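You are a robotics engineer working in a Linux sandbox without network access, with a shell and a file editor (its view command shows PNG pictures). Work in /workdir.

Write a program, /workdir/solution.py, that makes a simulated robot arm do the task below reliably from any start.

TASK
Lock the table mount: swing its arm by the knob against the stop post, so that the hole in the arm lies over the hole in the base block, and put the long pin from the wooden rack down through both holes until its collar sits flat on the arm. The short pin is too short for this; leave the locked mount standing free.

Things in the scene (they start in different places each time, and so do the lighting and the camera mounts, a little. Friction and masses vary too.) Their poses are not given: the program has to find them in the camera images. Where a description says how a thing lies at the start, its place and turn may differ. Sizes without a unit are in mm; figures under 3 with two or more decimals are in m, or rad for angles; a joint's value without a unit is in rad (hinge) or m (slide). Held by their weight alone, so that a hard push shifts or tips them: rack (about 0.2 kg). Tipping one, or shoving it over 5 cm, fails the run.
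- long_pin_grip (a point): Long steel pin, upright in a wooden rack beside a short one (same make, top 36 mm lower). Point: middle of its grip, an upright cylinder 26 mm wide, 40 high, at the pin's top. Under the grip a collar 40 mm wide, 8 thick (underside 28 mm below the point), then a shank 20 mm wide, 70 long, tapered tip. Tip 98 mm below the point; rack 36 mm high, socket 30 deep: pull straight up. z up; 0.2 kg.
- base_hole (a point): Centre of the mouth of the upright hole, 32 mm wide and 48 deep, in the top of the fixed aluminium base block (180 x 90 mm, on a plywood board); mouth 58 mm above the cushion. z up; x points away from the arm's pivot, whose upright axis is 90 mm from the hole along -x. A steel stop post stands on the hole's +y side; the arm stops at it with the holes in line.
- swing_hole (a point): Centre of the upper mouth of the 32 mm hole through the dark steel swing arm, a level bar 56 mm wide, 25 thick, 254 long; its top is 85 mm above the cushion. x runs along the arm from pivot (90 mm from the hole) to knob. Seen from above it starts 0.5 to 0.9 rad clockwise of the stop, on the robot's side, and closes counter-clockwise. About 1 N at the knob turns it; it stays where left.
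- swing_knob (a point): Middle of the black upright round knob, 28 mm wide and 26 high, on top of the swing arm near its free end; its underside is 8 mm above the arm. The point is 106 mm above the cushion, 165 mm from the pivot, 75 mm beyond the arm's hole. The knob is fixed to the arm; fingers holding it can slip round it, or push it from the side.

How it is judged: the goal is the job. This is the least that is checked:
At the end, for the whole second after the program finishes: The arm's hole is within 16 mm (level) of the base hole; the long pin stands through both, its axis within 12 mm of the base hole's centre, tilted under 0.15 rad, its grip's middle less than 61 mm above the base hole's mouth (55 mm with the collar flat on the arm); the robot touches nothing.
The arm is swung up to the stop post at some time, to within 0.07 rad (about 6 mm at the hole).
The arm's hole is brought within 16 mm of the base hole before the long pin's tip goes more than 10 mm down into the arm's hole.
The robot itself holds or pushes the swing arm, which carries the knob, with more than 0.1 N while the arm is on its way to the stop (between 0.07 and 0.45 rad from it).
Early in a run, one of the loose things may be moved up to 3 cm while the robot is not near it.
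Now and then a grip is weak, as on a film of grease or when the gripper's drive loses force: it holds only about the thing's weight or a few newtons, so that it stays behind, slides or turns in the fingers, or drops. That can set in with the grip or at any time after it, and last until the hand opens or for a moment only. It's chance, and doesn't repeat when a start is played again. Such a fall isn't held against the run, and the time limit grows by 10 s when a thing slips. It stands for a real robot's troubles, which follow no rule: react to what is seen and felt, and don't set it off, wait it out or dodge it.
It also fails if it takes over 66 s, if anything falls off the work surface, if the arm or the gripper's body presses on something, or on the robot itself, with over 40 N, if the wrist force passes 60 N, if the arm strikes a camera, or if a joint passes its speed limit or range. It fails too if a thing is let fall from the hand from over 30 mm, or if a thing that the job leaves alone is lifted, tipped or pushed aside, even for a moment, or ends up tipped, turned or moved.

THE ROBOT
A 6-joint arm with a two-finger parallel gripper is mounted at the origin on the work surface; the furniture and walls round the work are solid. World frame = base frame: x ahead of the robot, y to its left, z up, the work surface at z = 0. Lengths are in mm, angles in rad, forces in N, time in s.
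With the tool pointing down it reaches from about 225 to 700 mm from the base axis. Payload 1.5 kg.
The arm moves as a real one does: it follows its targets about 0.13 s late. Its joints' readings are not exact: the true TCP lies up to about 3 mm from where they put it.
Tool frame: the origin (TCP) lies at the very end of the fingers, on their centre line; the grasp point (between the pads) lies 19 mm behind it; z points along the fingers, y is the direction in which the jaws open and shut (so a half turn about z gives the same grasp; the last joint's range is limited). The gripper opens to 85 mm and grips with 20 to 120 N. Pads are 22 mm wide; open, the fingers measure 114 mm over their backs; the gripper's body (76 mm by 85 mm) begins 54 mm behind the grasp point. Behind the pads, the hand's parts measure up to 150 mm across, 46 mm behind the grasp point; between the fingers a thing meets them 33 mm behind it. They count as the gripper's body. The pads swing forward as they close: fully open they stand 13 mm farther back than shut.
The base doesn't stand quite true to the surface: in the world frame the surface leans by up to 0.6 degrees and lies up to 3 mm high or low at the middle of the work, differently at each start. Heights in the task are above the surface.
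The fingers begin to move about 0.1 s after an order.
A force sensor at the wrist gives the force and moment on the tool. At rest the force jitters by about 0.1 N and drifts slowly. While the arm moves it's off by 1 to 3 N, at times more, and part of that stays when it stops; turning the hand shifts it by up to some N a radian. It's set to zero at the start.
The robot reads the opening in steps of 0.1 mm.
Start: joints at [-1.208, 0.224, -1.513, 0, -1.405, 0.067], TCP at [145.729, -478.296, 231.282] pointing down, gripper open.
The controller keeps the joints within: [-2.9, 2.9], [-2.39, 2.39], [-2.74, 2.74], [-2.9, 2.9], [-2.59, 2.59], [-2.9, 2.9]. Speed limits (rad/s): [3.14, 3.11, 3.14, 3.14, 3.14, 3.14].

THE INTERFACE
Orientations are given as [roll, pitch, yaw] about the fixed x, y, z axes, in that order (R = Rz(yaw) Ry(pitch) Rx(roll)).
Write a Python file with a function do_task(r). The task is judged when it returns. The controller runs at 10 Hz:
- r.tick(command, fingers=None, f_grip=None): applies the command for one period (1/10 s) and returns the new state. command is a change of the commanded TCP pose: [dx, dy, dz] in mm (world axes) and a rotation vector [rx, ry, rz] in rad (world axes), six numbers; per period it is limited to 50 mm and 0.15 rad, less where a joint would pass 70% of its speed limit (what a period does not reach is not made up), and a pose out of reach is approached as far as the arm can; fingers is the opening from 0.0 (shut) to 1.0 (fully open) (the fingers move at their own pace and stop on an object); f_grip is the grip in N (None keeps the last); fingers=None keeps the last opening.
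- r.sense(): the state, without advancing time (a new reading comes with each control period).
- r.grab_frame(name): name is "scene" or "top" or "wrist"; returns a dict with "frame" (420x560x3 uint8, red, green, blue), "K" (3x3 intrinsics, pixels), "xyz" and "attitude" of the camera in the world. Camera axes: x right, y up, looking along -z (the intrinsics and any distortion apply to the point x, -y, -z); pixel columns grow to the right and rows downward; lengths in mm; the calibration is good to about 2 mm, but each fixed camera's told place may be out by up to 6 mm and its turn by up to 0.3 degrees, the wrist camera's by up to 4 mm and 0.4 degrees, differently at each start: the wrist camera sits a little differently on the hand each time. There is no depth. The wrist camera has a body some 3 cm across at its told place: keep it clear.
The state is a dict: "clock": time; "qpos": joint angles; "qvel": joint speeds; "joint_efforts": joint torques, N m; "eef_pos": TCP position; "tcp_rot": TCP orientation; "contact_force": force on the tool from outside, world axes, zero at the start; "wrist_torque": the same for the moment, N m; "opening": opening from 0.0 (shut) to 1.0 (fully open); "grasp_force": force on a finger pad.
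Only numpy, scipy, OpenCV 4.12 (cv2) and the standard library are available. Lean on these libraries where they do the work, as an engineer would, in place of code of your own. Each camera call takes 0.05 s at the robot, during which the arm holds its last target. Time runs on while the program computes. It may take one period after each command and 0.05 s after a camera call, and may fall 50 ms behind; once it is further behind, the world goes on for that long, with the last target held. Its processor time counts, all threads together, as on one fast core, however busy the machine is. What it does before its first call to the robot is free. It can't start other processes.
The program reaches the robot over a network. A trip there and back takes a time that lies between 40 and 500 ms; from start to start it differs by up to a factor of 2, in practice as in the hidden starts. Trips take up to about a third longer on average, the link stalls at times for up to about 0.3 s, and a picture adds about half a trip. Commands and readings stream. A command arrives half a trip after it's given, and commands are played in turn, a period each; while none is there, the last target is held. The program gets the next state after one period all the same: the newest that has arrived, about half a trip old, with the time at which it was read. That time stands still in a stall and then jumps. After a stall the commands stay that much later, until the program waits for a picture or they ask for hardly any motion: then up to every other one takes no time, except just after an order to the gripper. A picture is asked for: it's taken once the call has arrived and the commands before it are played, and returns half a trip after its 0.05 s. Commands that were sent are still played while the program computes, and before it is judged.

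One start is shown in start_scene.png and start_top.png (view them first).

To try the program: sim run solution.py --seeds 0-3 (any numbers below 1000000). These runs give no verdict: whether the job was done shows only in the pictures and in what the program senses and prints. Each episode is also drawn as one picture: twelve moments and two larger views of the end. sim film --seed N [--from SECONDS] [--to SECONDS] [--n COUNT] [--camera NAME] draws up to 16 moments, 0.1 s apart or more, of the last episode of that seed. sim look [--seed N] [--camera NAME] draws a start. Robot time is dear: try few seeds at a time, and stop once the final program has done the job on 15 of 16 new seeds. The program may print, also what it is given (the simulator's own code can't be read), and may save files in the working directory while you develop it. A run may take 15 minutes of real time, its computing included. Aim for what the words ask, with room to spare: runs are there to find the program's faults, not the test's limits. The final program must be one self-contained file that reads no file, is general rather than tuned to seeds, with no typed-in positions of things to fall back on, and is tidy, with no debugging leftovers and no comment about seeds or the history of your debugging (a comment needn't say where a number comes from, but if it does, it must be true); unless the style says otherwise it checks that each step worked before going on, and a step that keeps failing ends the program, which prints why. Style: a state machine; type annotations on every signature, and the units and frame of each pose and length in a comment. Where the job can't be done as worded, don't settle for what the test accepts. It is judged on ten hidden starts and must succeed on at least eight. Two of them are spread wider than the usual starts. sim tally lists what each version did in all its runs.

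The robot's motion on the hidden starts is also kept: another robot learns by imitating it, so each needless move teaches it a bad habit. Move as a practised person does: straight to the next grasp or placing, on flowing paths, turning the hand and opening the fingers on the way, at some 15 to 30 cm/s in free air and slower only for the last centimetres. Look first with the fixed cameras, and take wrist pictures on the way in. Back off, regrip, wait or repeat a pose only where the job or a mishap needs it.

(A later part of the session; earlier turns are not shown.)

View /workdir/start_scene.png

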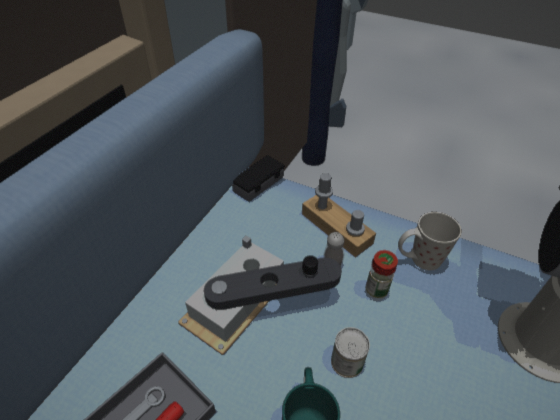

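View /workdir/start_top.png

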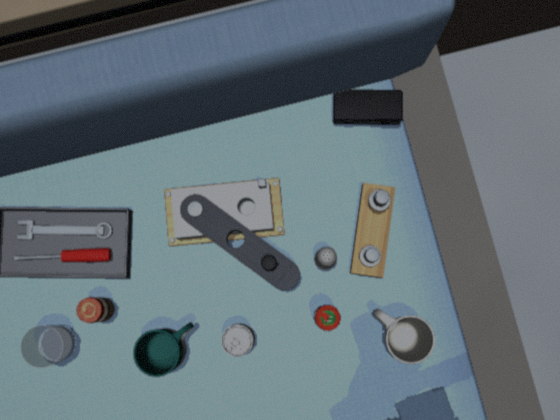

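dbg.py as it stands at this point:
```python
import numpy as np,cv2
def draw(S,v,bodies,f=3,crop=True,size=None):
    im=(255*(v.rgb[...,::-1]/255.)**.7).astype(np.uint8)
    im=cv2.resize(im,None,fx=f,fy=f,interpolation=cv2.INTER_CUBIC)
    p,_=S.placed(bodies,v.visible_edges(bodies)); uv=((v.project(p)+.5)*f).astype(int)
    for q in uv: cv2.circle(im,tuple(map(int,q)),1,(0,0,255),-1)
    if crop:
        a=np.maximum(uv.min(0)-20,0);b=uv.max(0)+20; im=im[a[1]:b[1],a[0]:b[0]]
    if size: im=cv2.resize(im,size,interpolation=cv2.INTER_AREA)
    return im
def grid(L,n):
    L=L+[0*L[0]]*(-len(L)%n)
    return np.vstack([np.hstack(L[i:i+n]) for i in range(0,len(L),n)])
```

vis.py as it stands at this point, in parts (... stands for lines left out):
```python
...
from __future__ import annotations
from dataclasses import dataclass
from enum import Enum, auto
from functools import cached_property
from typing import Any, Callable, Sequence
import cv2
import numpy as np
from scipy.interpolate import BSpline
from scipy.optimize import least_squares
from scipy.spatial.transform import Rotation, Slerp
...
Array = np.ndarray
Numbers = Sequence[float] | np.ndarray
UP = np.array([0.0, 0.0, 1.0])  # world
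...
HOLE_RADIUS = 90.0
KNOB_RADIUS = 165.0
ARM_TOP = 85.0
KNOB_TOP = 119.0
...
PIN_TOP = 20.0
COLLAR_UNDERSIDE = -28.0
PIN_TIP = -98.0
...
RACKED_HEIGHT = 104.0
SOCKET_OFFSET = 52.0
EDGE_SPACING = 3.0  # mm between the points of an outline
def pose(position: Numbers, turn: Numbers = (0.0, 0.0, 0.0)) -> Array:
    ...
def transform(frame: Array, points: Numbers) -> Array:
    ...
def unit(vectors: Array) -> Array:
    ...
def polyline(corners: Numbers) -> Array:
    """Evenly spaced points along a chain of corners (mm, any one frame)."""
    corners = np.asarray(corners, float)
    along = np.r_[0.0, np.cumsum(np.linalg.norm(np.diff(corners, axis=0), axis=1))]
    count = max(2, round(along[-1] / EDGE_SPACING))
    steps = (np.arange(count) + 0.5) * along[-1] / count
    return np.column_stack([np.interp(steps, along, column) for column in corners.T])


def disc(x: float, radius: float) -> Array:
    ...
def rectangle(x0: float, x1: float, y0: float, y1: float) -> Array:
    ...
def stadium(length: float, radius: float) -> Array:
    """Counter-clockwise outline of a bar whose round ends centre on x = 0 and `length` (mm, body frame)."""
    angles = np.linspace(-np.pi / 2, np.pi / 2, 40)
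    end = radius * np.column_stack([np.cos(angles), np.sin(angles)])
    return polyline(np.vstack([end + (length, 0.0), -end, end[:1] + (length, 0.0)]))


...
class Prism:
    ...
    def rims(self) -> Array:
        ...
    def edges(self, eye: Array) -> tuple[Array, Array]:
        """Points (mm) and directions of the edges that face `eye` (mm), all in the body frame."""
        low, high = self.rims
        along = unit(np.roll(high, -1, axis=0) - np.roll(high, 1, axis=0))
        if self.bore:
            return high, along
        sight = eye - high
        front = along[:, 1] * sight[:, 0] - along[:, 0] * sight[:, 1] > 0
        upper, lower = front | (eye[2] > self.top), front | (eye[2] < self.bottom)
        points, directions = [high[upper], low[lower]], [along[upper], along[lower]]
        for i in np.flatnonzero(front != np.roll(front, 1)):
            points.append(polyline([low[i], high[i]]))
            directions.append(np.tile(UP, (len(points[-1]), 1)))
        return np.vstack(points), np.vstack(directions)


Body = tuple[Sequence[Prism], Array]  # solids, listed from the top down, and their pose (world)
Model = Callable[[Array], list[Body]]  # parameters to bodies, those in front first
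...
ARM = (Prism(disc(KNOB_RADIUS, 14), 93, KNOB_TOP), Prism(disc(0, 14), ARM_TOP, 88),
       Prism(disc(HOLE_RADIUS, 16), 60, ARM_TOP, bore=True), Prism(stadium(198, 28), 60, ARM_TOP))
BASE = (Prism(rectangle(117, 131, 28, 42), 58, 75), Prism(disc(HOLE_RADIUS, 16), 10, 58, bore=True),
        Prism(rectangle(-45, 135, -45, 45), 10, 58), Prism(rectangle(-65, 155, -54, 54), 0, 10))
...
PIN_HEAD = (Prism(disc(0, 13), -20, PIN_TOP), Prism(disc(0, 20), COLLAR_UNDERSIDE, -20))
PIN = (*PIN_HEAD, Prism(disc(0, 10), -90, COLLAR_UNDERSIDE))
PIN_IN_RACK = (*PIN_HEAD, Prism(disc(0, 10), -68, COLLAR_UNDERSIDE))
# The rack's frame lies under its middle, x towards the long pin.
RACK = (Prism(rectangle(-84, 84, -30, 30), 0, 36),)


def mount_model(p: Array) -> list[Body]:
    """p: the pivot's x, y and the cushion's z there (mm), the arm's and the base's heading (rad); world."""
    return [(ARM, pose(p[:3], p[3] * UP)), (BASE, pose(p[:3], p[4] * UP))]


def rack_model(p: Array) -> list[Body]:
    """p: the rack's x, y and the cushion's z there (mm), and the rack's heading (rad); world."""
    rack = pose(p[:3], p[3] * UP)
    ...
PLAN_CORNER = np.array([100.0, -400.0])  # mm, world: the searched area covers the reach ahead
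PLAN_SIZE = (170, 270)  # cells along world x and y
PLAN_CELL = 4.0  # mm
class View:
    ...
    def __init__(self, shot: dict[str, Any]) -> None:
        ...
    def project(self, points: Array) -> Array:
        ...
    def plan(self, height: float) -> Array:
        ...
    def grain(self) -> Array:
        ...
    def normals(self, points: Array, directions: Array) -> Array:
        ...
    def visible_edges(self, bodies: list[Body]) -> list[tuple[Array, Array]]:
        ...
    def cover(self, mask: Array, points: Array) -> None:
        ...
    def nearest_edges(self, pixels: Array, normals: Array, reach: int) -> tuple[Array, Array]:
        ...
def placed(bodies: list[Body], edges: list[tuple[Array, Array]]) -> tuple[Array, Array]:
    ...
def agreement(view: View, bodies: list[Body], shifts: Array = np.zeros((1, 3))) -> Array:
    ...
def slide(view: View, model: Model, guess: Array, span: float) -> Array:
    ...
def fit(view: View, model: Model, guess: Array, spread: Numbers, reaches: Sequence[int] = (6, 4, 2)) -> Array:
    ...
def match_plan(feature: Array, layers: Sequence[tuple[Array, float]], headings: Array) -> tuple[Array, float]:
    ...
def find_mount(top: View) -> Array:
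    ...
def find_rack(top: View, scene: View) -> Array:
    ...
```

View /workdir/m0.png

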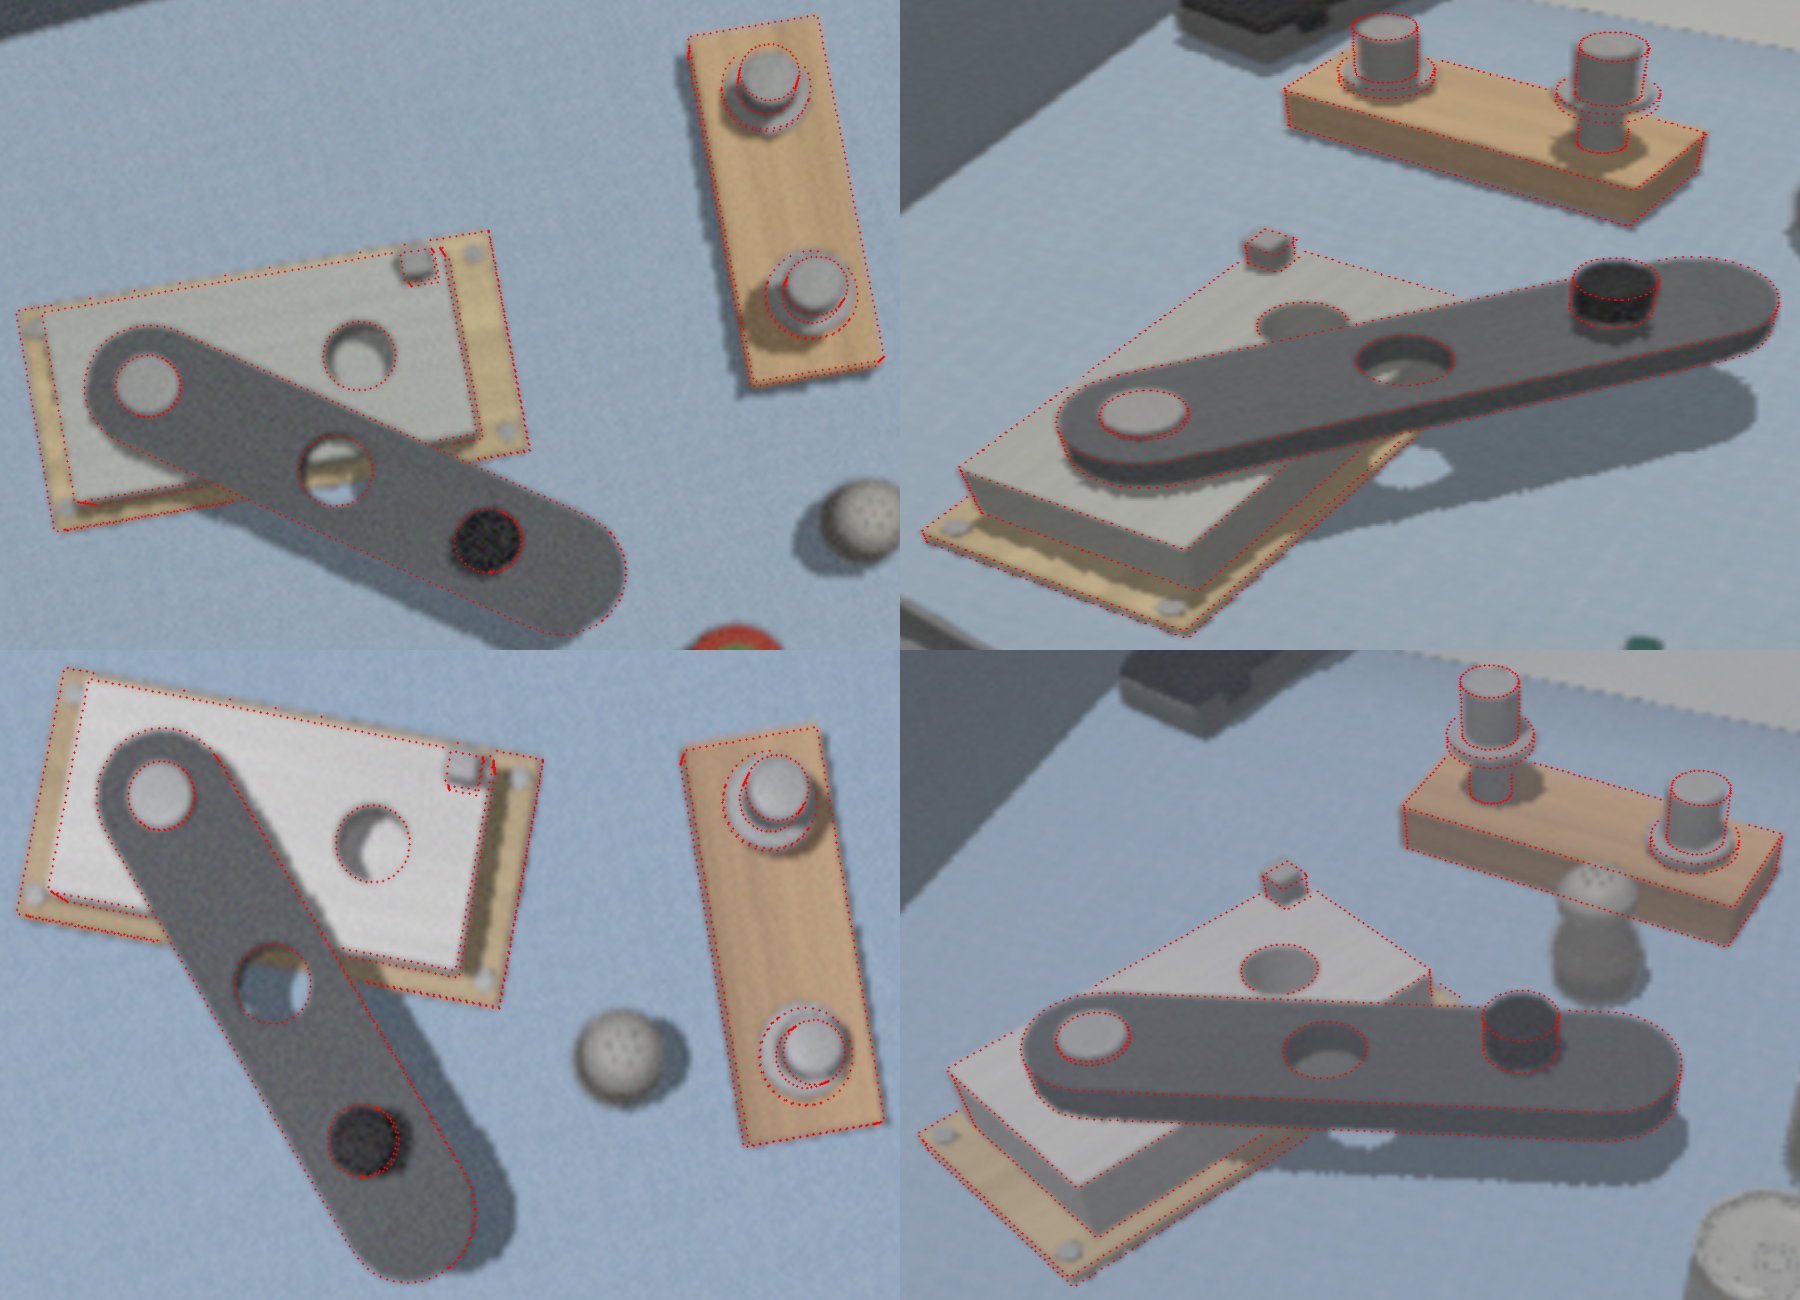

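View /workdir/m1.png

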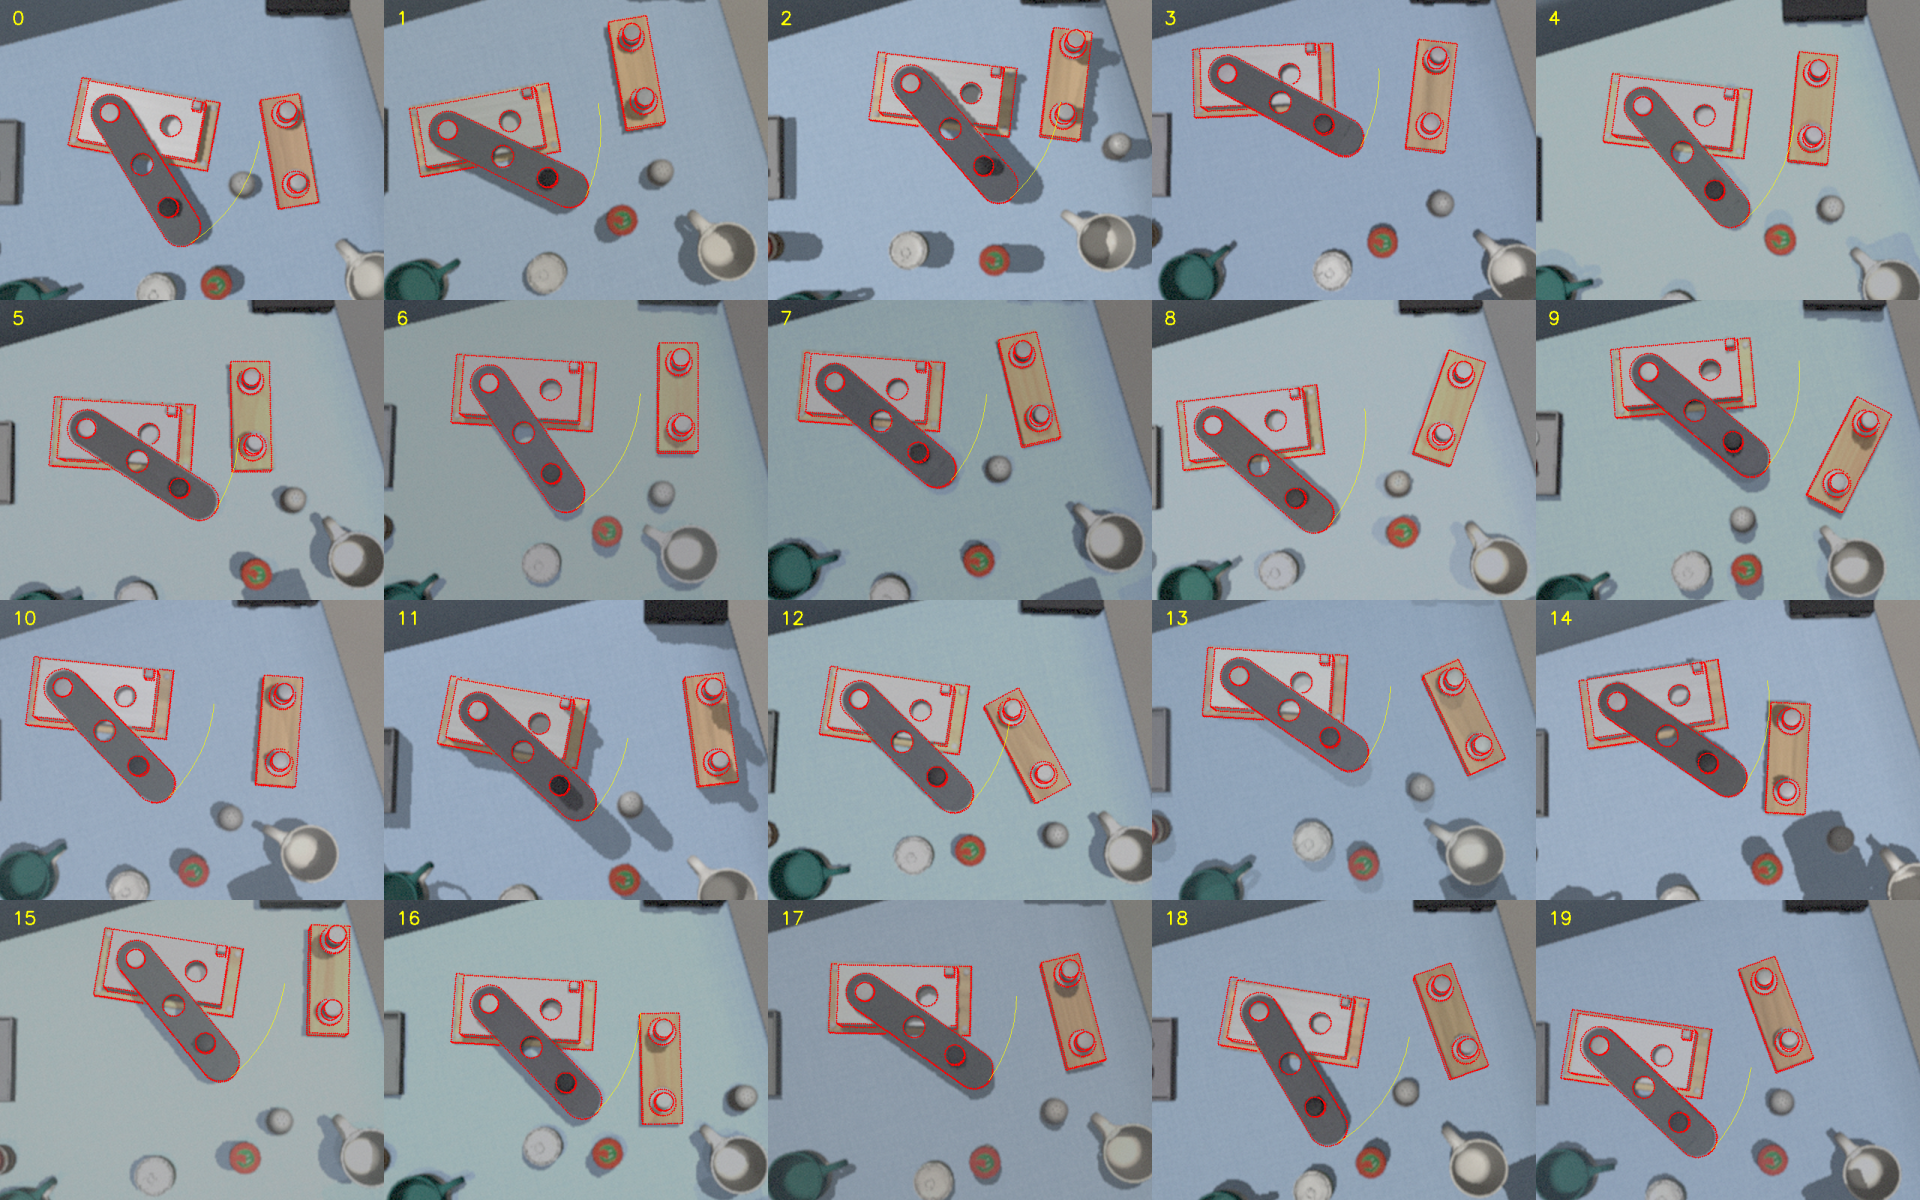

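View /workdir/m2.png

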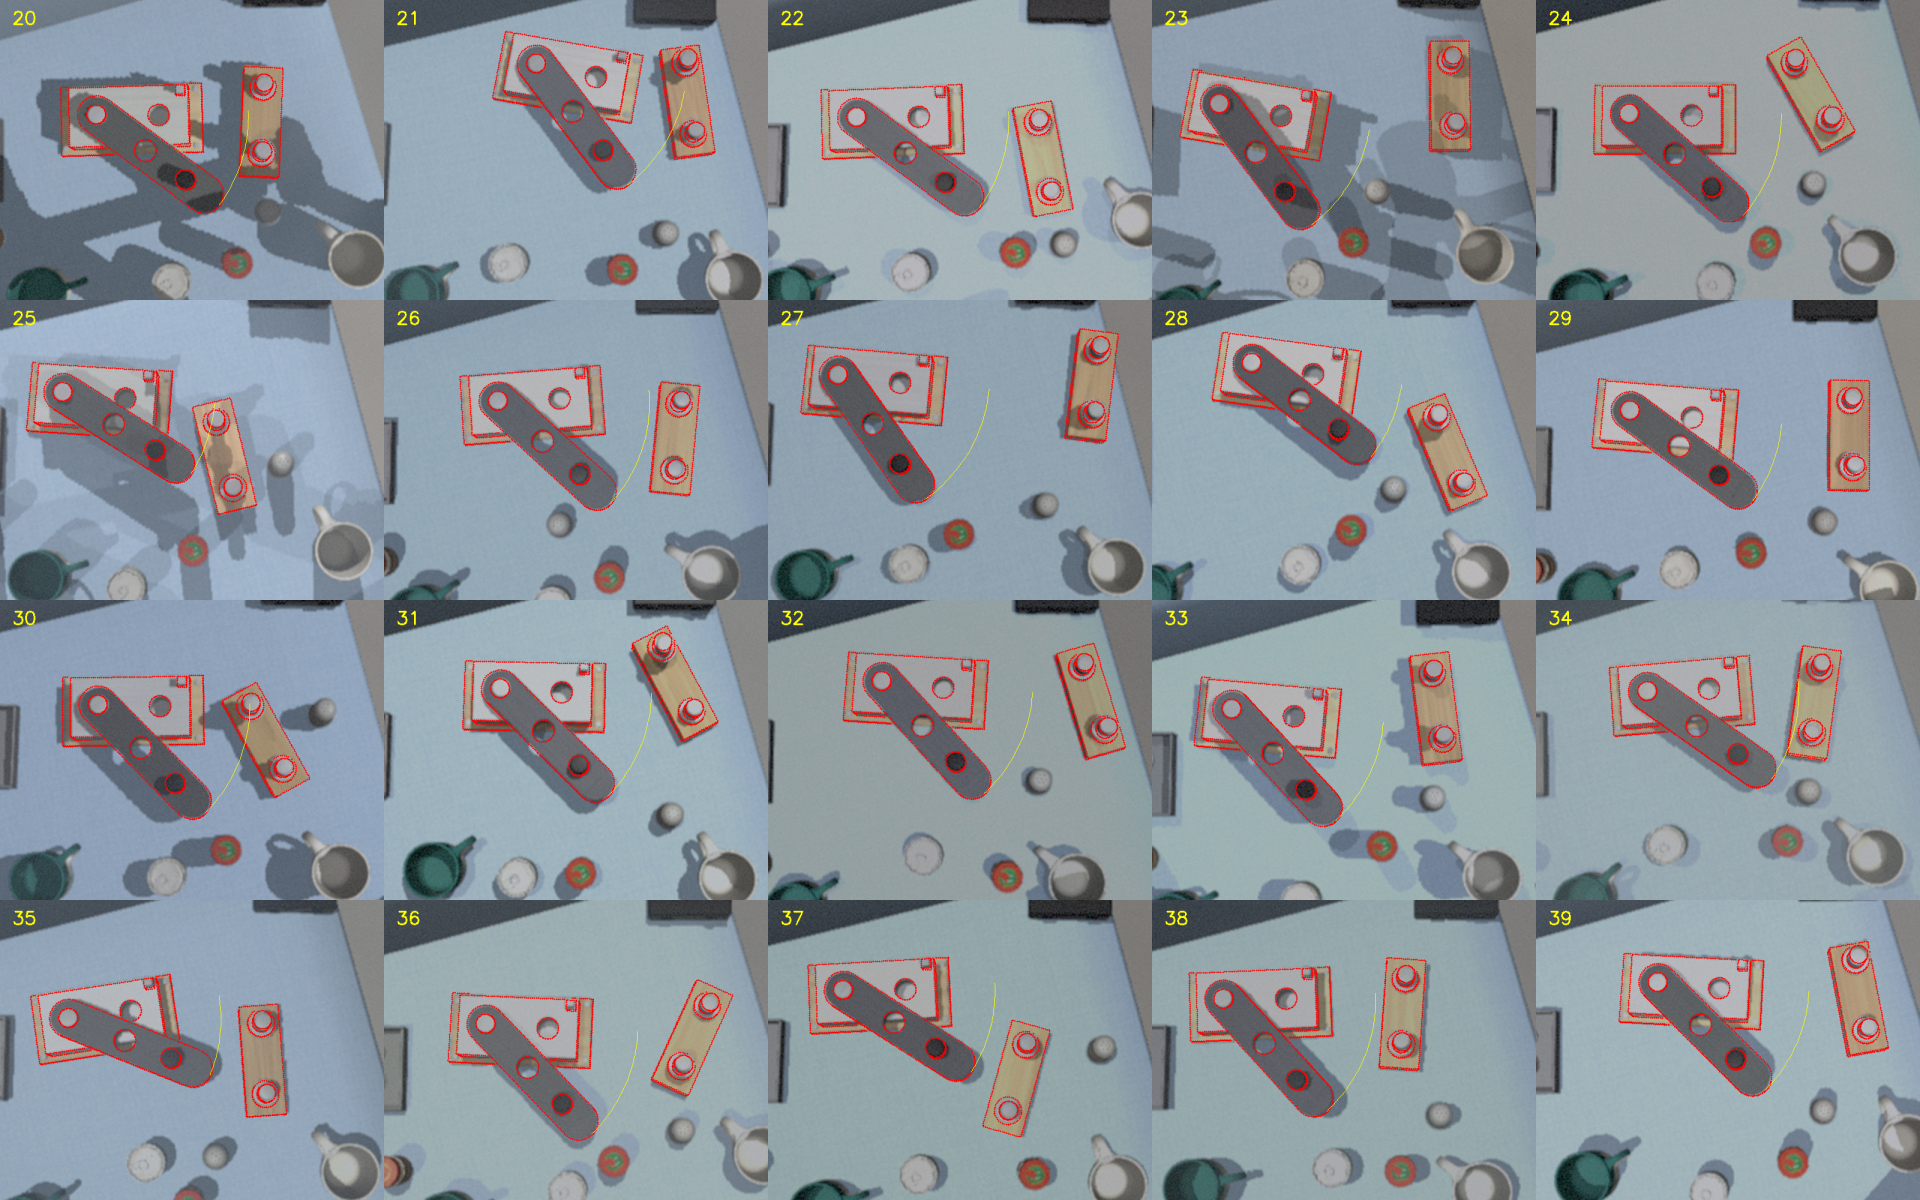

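```bash
cd /workdir; python3 - <<'E'
s=open('vis.py').read()
s=s.replace('''    """Evenly spaced points along a chain of corners (mm, any one frame)."""
    corners = np.asarray(corners, float)
    along = np.r_[0.0, np.cumsum(np.linalg.norm(np.diff(corners, axis=0), axis=1))]
    count = max(2, round(along[-1] / EDGE_SPACING))
    steps = (np.arange(count) + 0.5) * along[-1] / count
    return np.column_stack([np.interp(steps, along, column) for column in corners.T])
''','''    """Points along a chain of corners (mm, any one frame), with every corner but the last."""
    corners = np.asarray(corners, float)
    return np.vstack([np.linspace(a, b, max(1, round(np.linalg.norm(b - a) / EDGE_SPACING)), endpoint=False)
                      for a, b in zip(corners, corners[1:])])
''')
s=s.replace("np.pi / 2, np.pi / 2, 40)","np.pi / 2, np.pi / 2, 30)")
s=s.replace('''        along = unit(np.roll(high, -1, axis=0) - np.roll(high, 1, axis=0))
        if self.bore:
            return high, along
''','''        sides = np.roll(high, -1, axis=0) - high
        along = unit(sides)
        if self.bore:
            return high + sides / 2, along
''')
s=s.replace("[high[upper], low[lower]]","[(high + sides / 2)[upper], (low + sides / 2)[lower]]")
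s=s.replace("polyline([low[i], high[i]]))","polyline([low[i], high[i]])[1:])")
s=s.replace('''

def mount_model''','''# The finger pads of the fully open hand, tool frame.
OPEN_PADS = (Prism(rectangle(-11, 11, 42.5, 49.1), -50, -13), Prism(rectangle(-11, 11, -49.1, -42.5), -50, -13))


def mount_model''',1)
open('vis.py','w').write(s)
E
cat > t.py <<'E'
import vis as S,pickle,time,numpy as np,cv2
from dbg import *
from scipy.spatial.transform import Rotation as Ro
np.set_printoptions(precision=2,suppress=True,linewidth=150)
d=pickle.load(open(f'data/p1.pkl','rb'));o=[];P=[]
T=S.pose(d['s']['eef_pos'],Ro.from_euler('xyz',d['s']['tcp_rot']).as_rotvec())
for s in range(40):
  v=S.View(dict(d['wrist'],frame=cv2.imread(f'looks/wrist_{s}.png')[...,::-1]))
  M=lambda p:[(S.OPEN_PADS,S.pose(p)@T)]
  p=S.fit(v,M,S.slide(v,M,np.zeros(3),8),(3,3,4),(6,4,2))
  P.append(p@T[:3,:3]);print(s,P[-1],S.agreement(v,M(p)))
  if s<8:o.append(draw(S,v,M(p),3,crop=False)[800:,350:1650])
print(np.mean(P,0),np.std(P,0));print(np.corrcoef(np.array(P).T))
cv2.imwrite('m0.png',grid(o[:4],1))
E
python3 t.py
```

View /workdir/m0.png

```text
0 [-1.74  2.14 -1.11] [0.46]
1 [-1.22 -1.94 -1.76] [0.49]
2 [-2.92  1.11 -1.18] [0.5]
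3 [ 0.55  0.88 -2.48] [0.48]
4 [0.9  0.87 0.59] [0.45]
5 [2.75 1.62 0.42] [0.48]
6 [-4.31  0.56 -0.12] [0.39]
7 [ 0.3  -0.31 -1.47] [0.44]
8 [-0.8  -0.84 -2.29] [0.51]
9 [ 0.13  2.31 -0.73] [0.42]
10 [-2.13 -1.77  0.38] [0.51]
11 [-2.99  1.65 -0.52] [0.54]
12 [ 1.57  0.46 -0.29] [0.32]
13 [-4.11  0.85  0.6 ] [0.35]
14 [-1.57  1.57 -1.16] [0.48]
15 [-3.54 -4.61  0.55] [0.35]
16 [-1.92 -0.06 -0.01] [0.36]
17 [ 2.54 -0.17 -1.3 ] [0.36]
18 [-2.07  1.18 -1.22] [0.39]
19 [-1.1  -1.39 -1.7 ] [0.5]
20 [-4.12 -0.6   1.17] [0.35]
21 [ 1.57  0.62 -0.85] [0.41]
22 [-1.36  1.21 -0.15] [0.49]
23 [-5.68  4.31  0.1 ] [0.4]
24 [ 3.05 -2.12  0.31] [0.46]
25 [-1.36 -1.73 -0.64] [0.48]
26 [-2.87 -0.2  -0.93] [0.47]
27 [0.33 2.89 0.  ] [0.46]
28 [ 1.72 -1.11  0.21] [0.47]
29 [-1.72  1.21 -1.08] [0.41]
30 [-2.04  0.9  -0.09] [0.48]
31 [ 2.1   3.38 -2.32] [0.46]
32 [ 0.56  0.03 -1.49] [0.45]
33 [ 3.52  0.78 -0.57] [0.49]
34 [-2.14 -0.99 -2.  ] [0.51]
35 [-2.41  1.61 -0.43] [0.5]
36 [0.38 2.17 0.28] [0.5]
37 [-1.22 -0.4   0.93] [0.51]
38 [-1.76  1.22 -0.95] [0.43]
39 [ 1.69  2.47 -1.24] [0.5]
[-0.84  0.49 -0.61] [2.21 1.68 0.92]
[[ 1.    0.03 -0.19]
 [ 0.03  1.   -0.1 ]
 [-0.19 -0.1   1.  ]]
```

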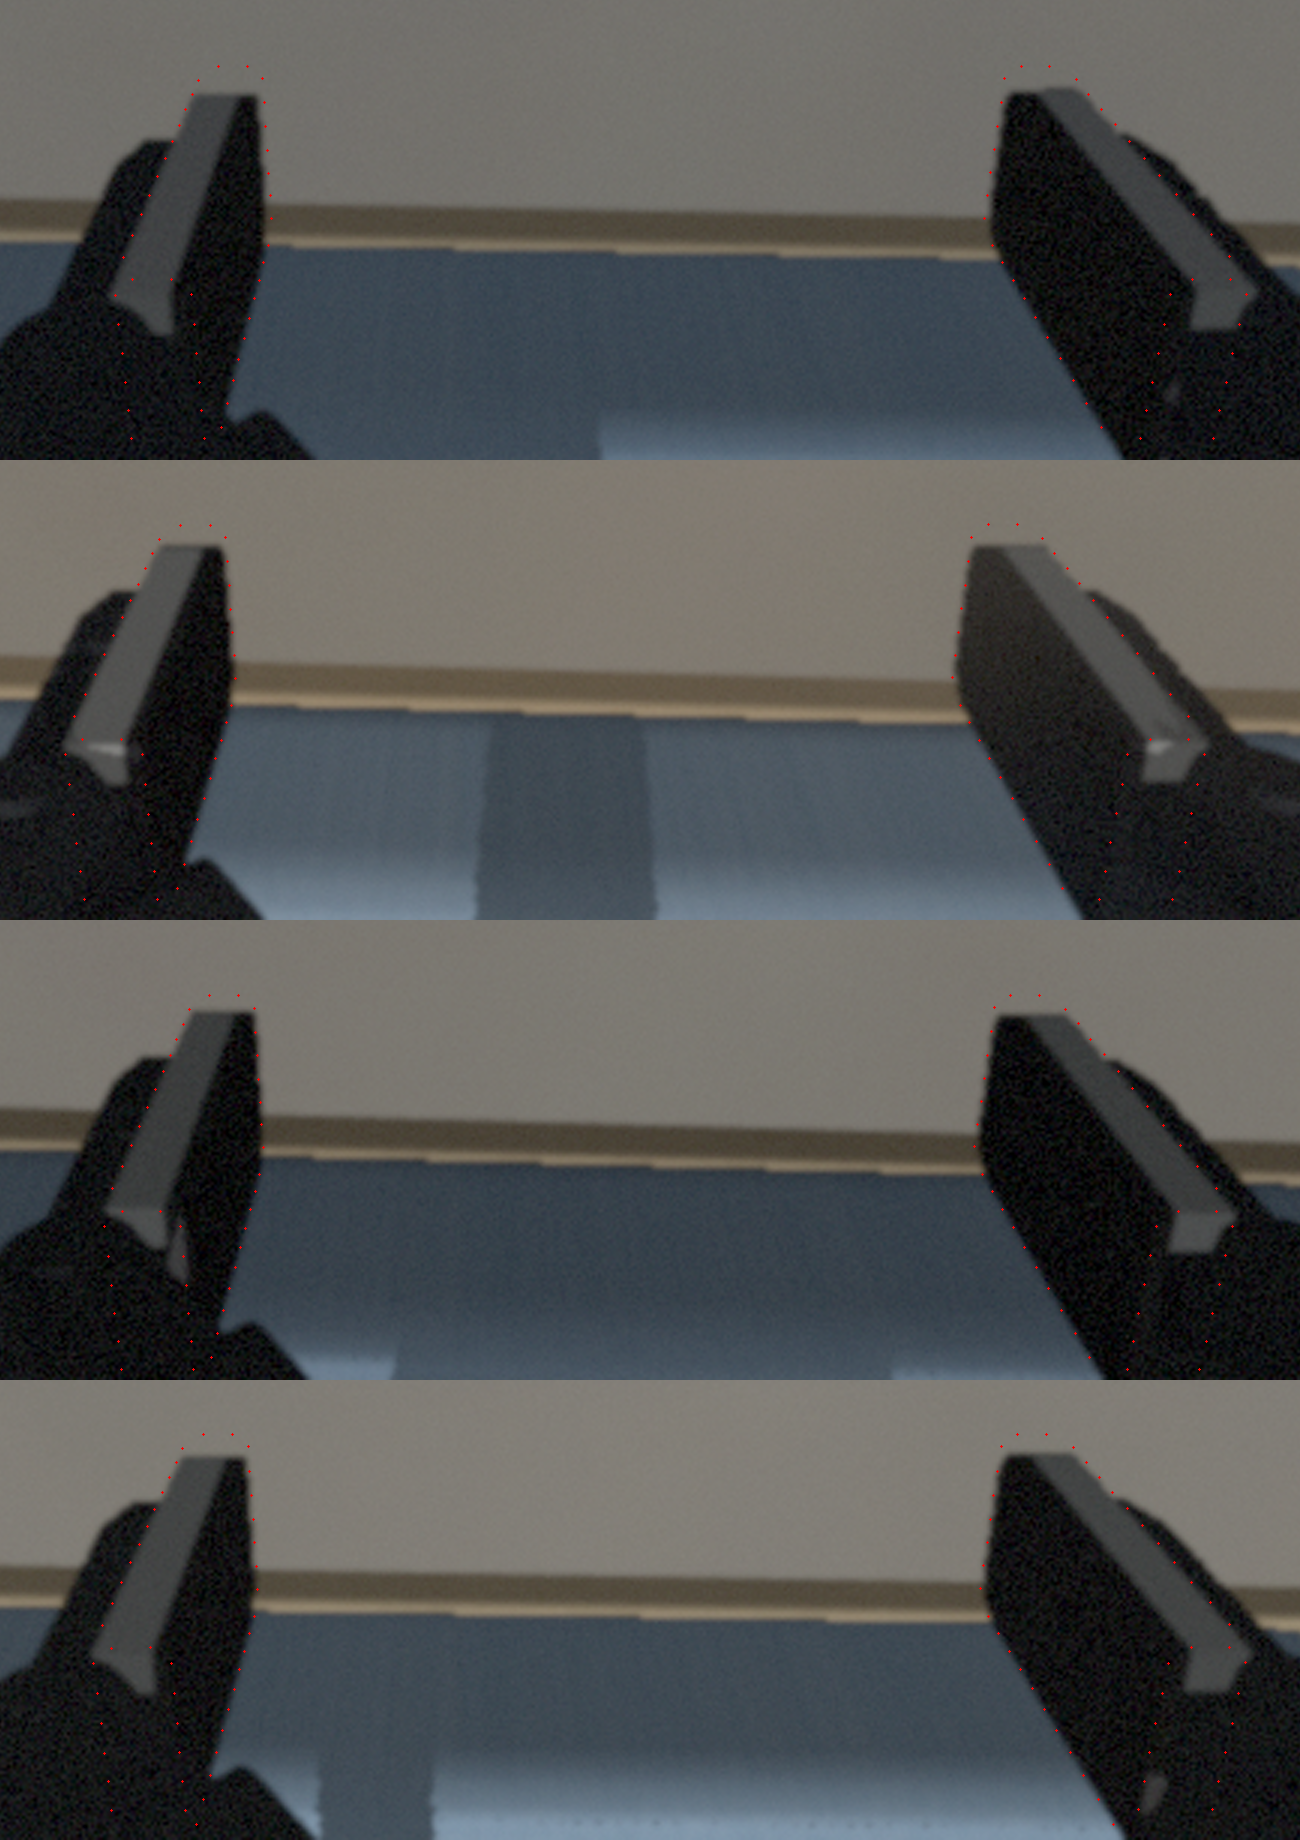

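```bash
cd /workdir; cat > t.py <<'E'
import vis as S,pickle,time,numpy as np,cv2
from dbg import *
from scipy.spatial.transform import Rotation as Ro
np.set_printoptions(precision=2,suppress=True,linewidth=150)
d=pickle.load(open(f'data/p1.pkl','rb'))
T=S.pose(d['s']['eef_pos'],Ro.from_euler('xyz',d['s']['tcp_rot']).as_rotvec())
V=[S.View(dict(d['wrist'],frame=cv2.imread(f'looks/wrist_{s}.png')[...,::-1])) for s in range(40)]
for w in(11,10.5,10,9.5,9):
 for yo in (49.1,50):
  P=[];A=[];o=[]
  pads=(S.Prism(S.rectangle(-w,w,42.5,yo),-50,-13),S.Prism(S.rectangle(-w,w,-yo,-42.5),-50,-13))
  for v in V:
    M=lambda p:[(pads,S.pose(p)@T)]
    p=S.fit(v,M,S.slide(v,M,np.zeros(3),8),(3,3,4),(6,4,2))
    P.append(p@T[:3,:3]);A.append(S.agreement(v,M(p)))
    if len(o)<3:o.append(draw(S,v,M(p),3,crop=False)[800:,350:1650])
  print(w,yo,np.mean(P,0),np.std(P,0),np.mean(A),np.min(A))
  if w==9.5 and yo==50:cv2.imwrite('m0.png',grid(o,1))
E
python3 t.py
```

View /workdir/m0.png

```text
11 49.1 [-0.84  0.49 -0.61] [2.21 1.68 0.92] 0.4500918559324017 0.3214445362339174
11 50 [-1.8   0.93 -0.43] [2.4  1.68 0.84] 0.3962769767190496 0.2557113485053781
10.5 49.1 [-0.51  0.62 -0.52] [2.14 1.84 0.9 ] 0.45001517120378204 0.3230802401061246
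10.5 50 [-1.26  0.84 -0.7 ] [2.05 1.53 0.84] 0.45797138421130157 0.30787639607693446
10 49.1 [-0.13  0.36 -0.47] [2.08 1.66 0.68] 0.4082834934558847 0.27616102535652126
10 50 [-1.12  0.79 -0.64] [1.93 1.57 0.81] 0.4734554726290089 0.26538091072853776
9.5 49.1 [-0.56  0.57 -0.35] [2.47 1.73 0.61] 0.3568088270748373 0.2586985176177787
9.5 50 [-0.88  0.73 -0.45] [2.18 1.6  0.69] 0.44670697045645474 0.28862605309472233
9 49.1 [-0.94  0.63 -0.3 ] [3.05 1.88 0.66] 0.3316683043385042 0.2687716262155632
9 50 [-0.78  0.58 -0.42] [2.31 1.65 0.68] 0.40036342732994507 0.3068709670295053
```

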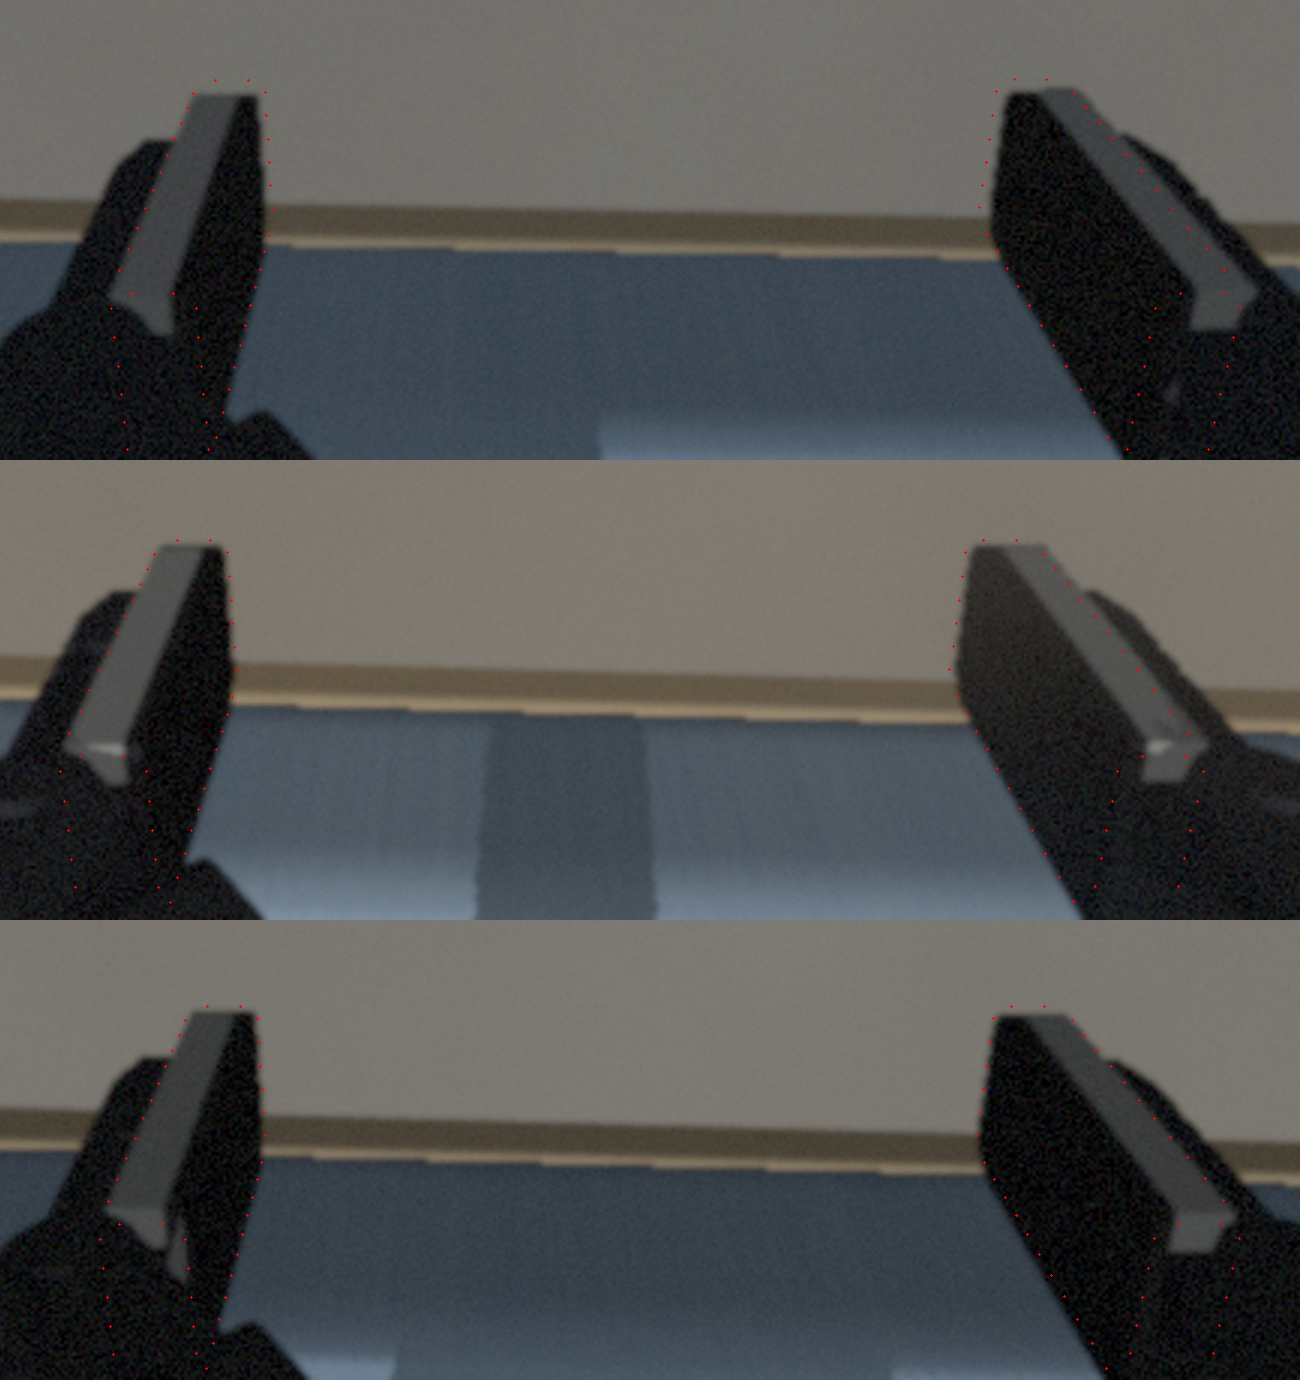

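```bash
cd /workdir; cat > t.py <<'E'
import vis as S,pickle,time,numpy as np,cv2
from dbg import *
from scipy.spatial.transform import Rotation as Ro
from scipy.optimize import minimize
np.set_printoptions(precision=2,suppress=True,linewidth=150)
d=pickle.load(open(f'data/p1.pkl','rb'))
T=S.pose(d['s']['eef_pos'],Ro.from_euler('xyz',d['s']['tcp_rot']).as_rotvec())
V=[S.View(dict(d['wrist'],frame=cv2.imread(f'looks/wrist_{s}.png')[...,::-1])) for s in range(40)]
F=T@S.pose((0,0,0),(np.pi/2,0,0))
def pads(w,c,yo,zt,zb):
  ol=S.polyline([(-w,zb),(w,zb),(w,zt-c),(w-c,zt),(c-w,zt),(-w,zt-c),(-w,zb)])
  return (S.Prism(ol,42.5,yo),S.Prism(ol,-yo,-42.5))
def run(q,n):
  pd=pads(*q);P=[];A=[];o=[]
  for v in V[:n]:
    M=lambda p:[(pd,S.pose(p)@F)]
    p=S.fit(v,M,S.slide(v,M,np.zeros(3),8),(4,4,4),(8,6,4,2))
    P.append(p@T[:3,:3]);A.append(S.agreement(v,M(p)))
    if n>30 and len(o)<3:o.append(draw(S,v,M(p),3,crop=False)[800:,350:1650])
  if n>30:
    print(q,np.mean(P,0),np.std(P,0),np.mean(A),np.min(A));cv2.imwrite('m0.png',grid(o,1));print(np.array(P)[:10])
  return -np.mean(A)
x=np.array([11,1.5,50,-14,-51.]);r=minimize(run,x,args=(10,),method='Nelder-Mead',options=dict(maxfev=120,initial_simplex=np.vstack([x,x+np.diag([-.7,1,.7,-1.5,2])])))
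run(r.x,40)
E
time python3 t.py
```

View /workdir/m0.png

```text
[ 11.2    4.2   48.   -14.32 -50.71] [ 0.96  0.29 -0.98] [1.73 1.47 1.3 ] 0.5694634411256683 0.43215911207756913
[[-0.48  1.72 -2.19]
 [-0.01 -2.23 -1.33]
 [-1.73  0.89 -0.91]
 [ 1.68  0.66 -2.36]
 [ 2.23  0.51  0.84]
 [ 3.95  1.16  0.54]
 [ 1.45  1.76 -3.49]
 [ 1.43 -0.6  -1.71]
 [ 0.49 -1.14 -2.01]
 [ 1.3   1.97 -2.05]]

real	0m10.289s
user	0m10.386s
sys	0m0.285s
```

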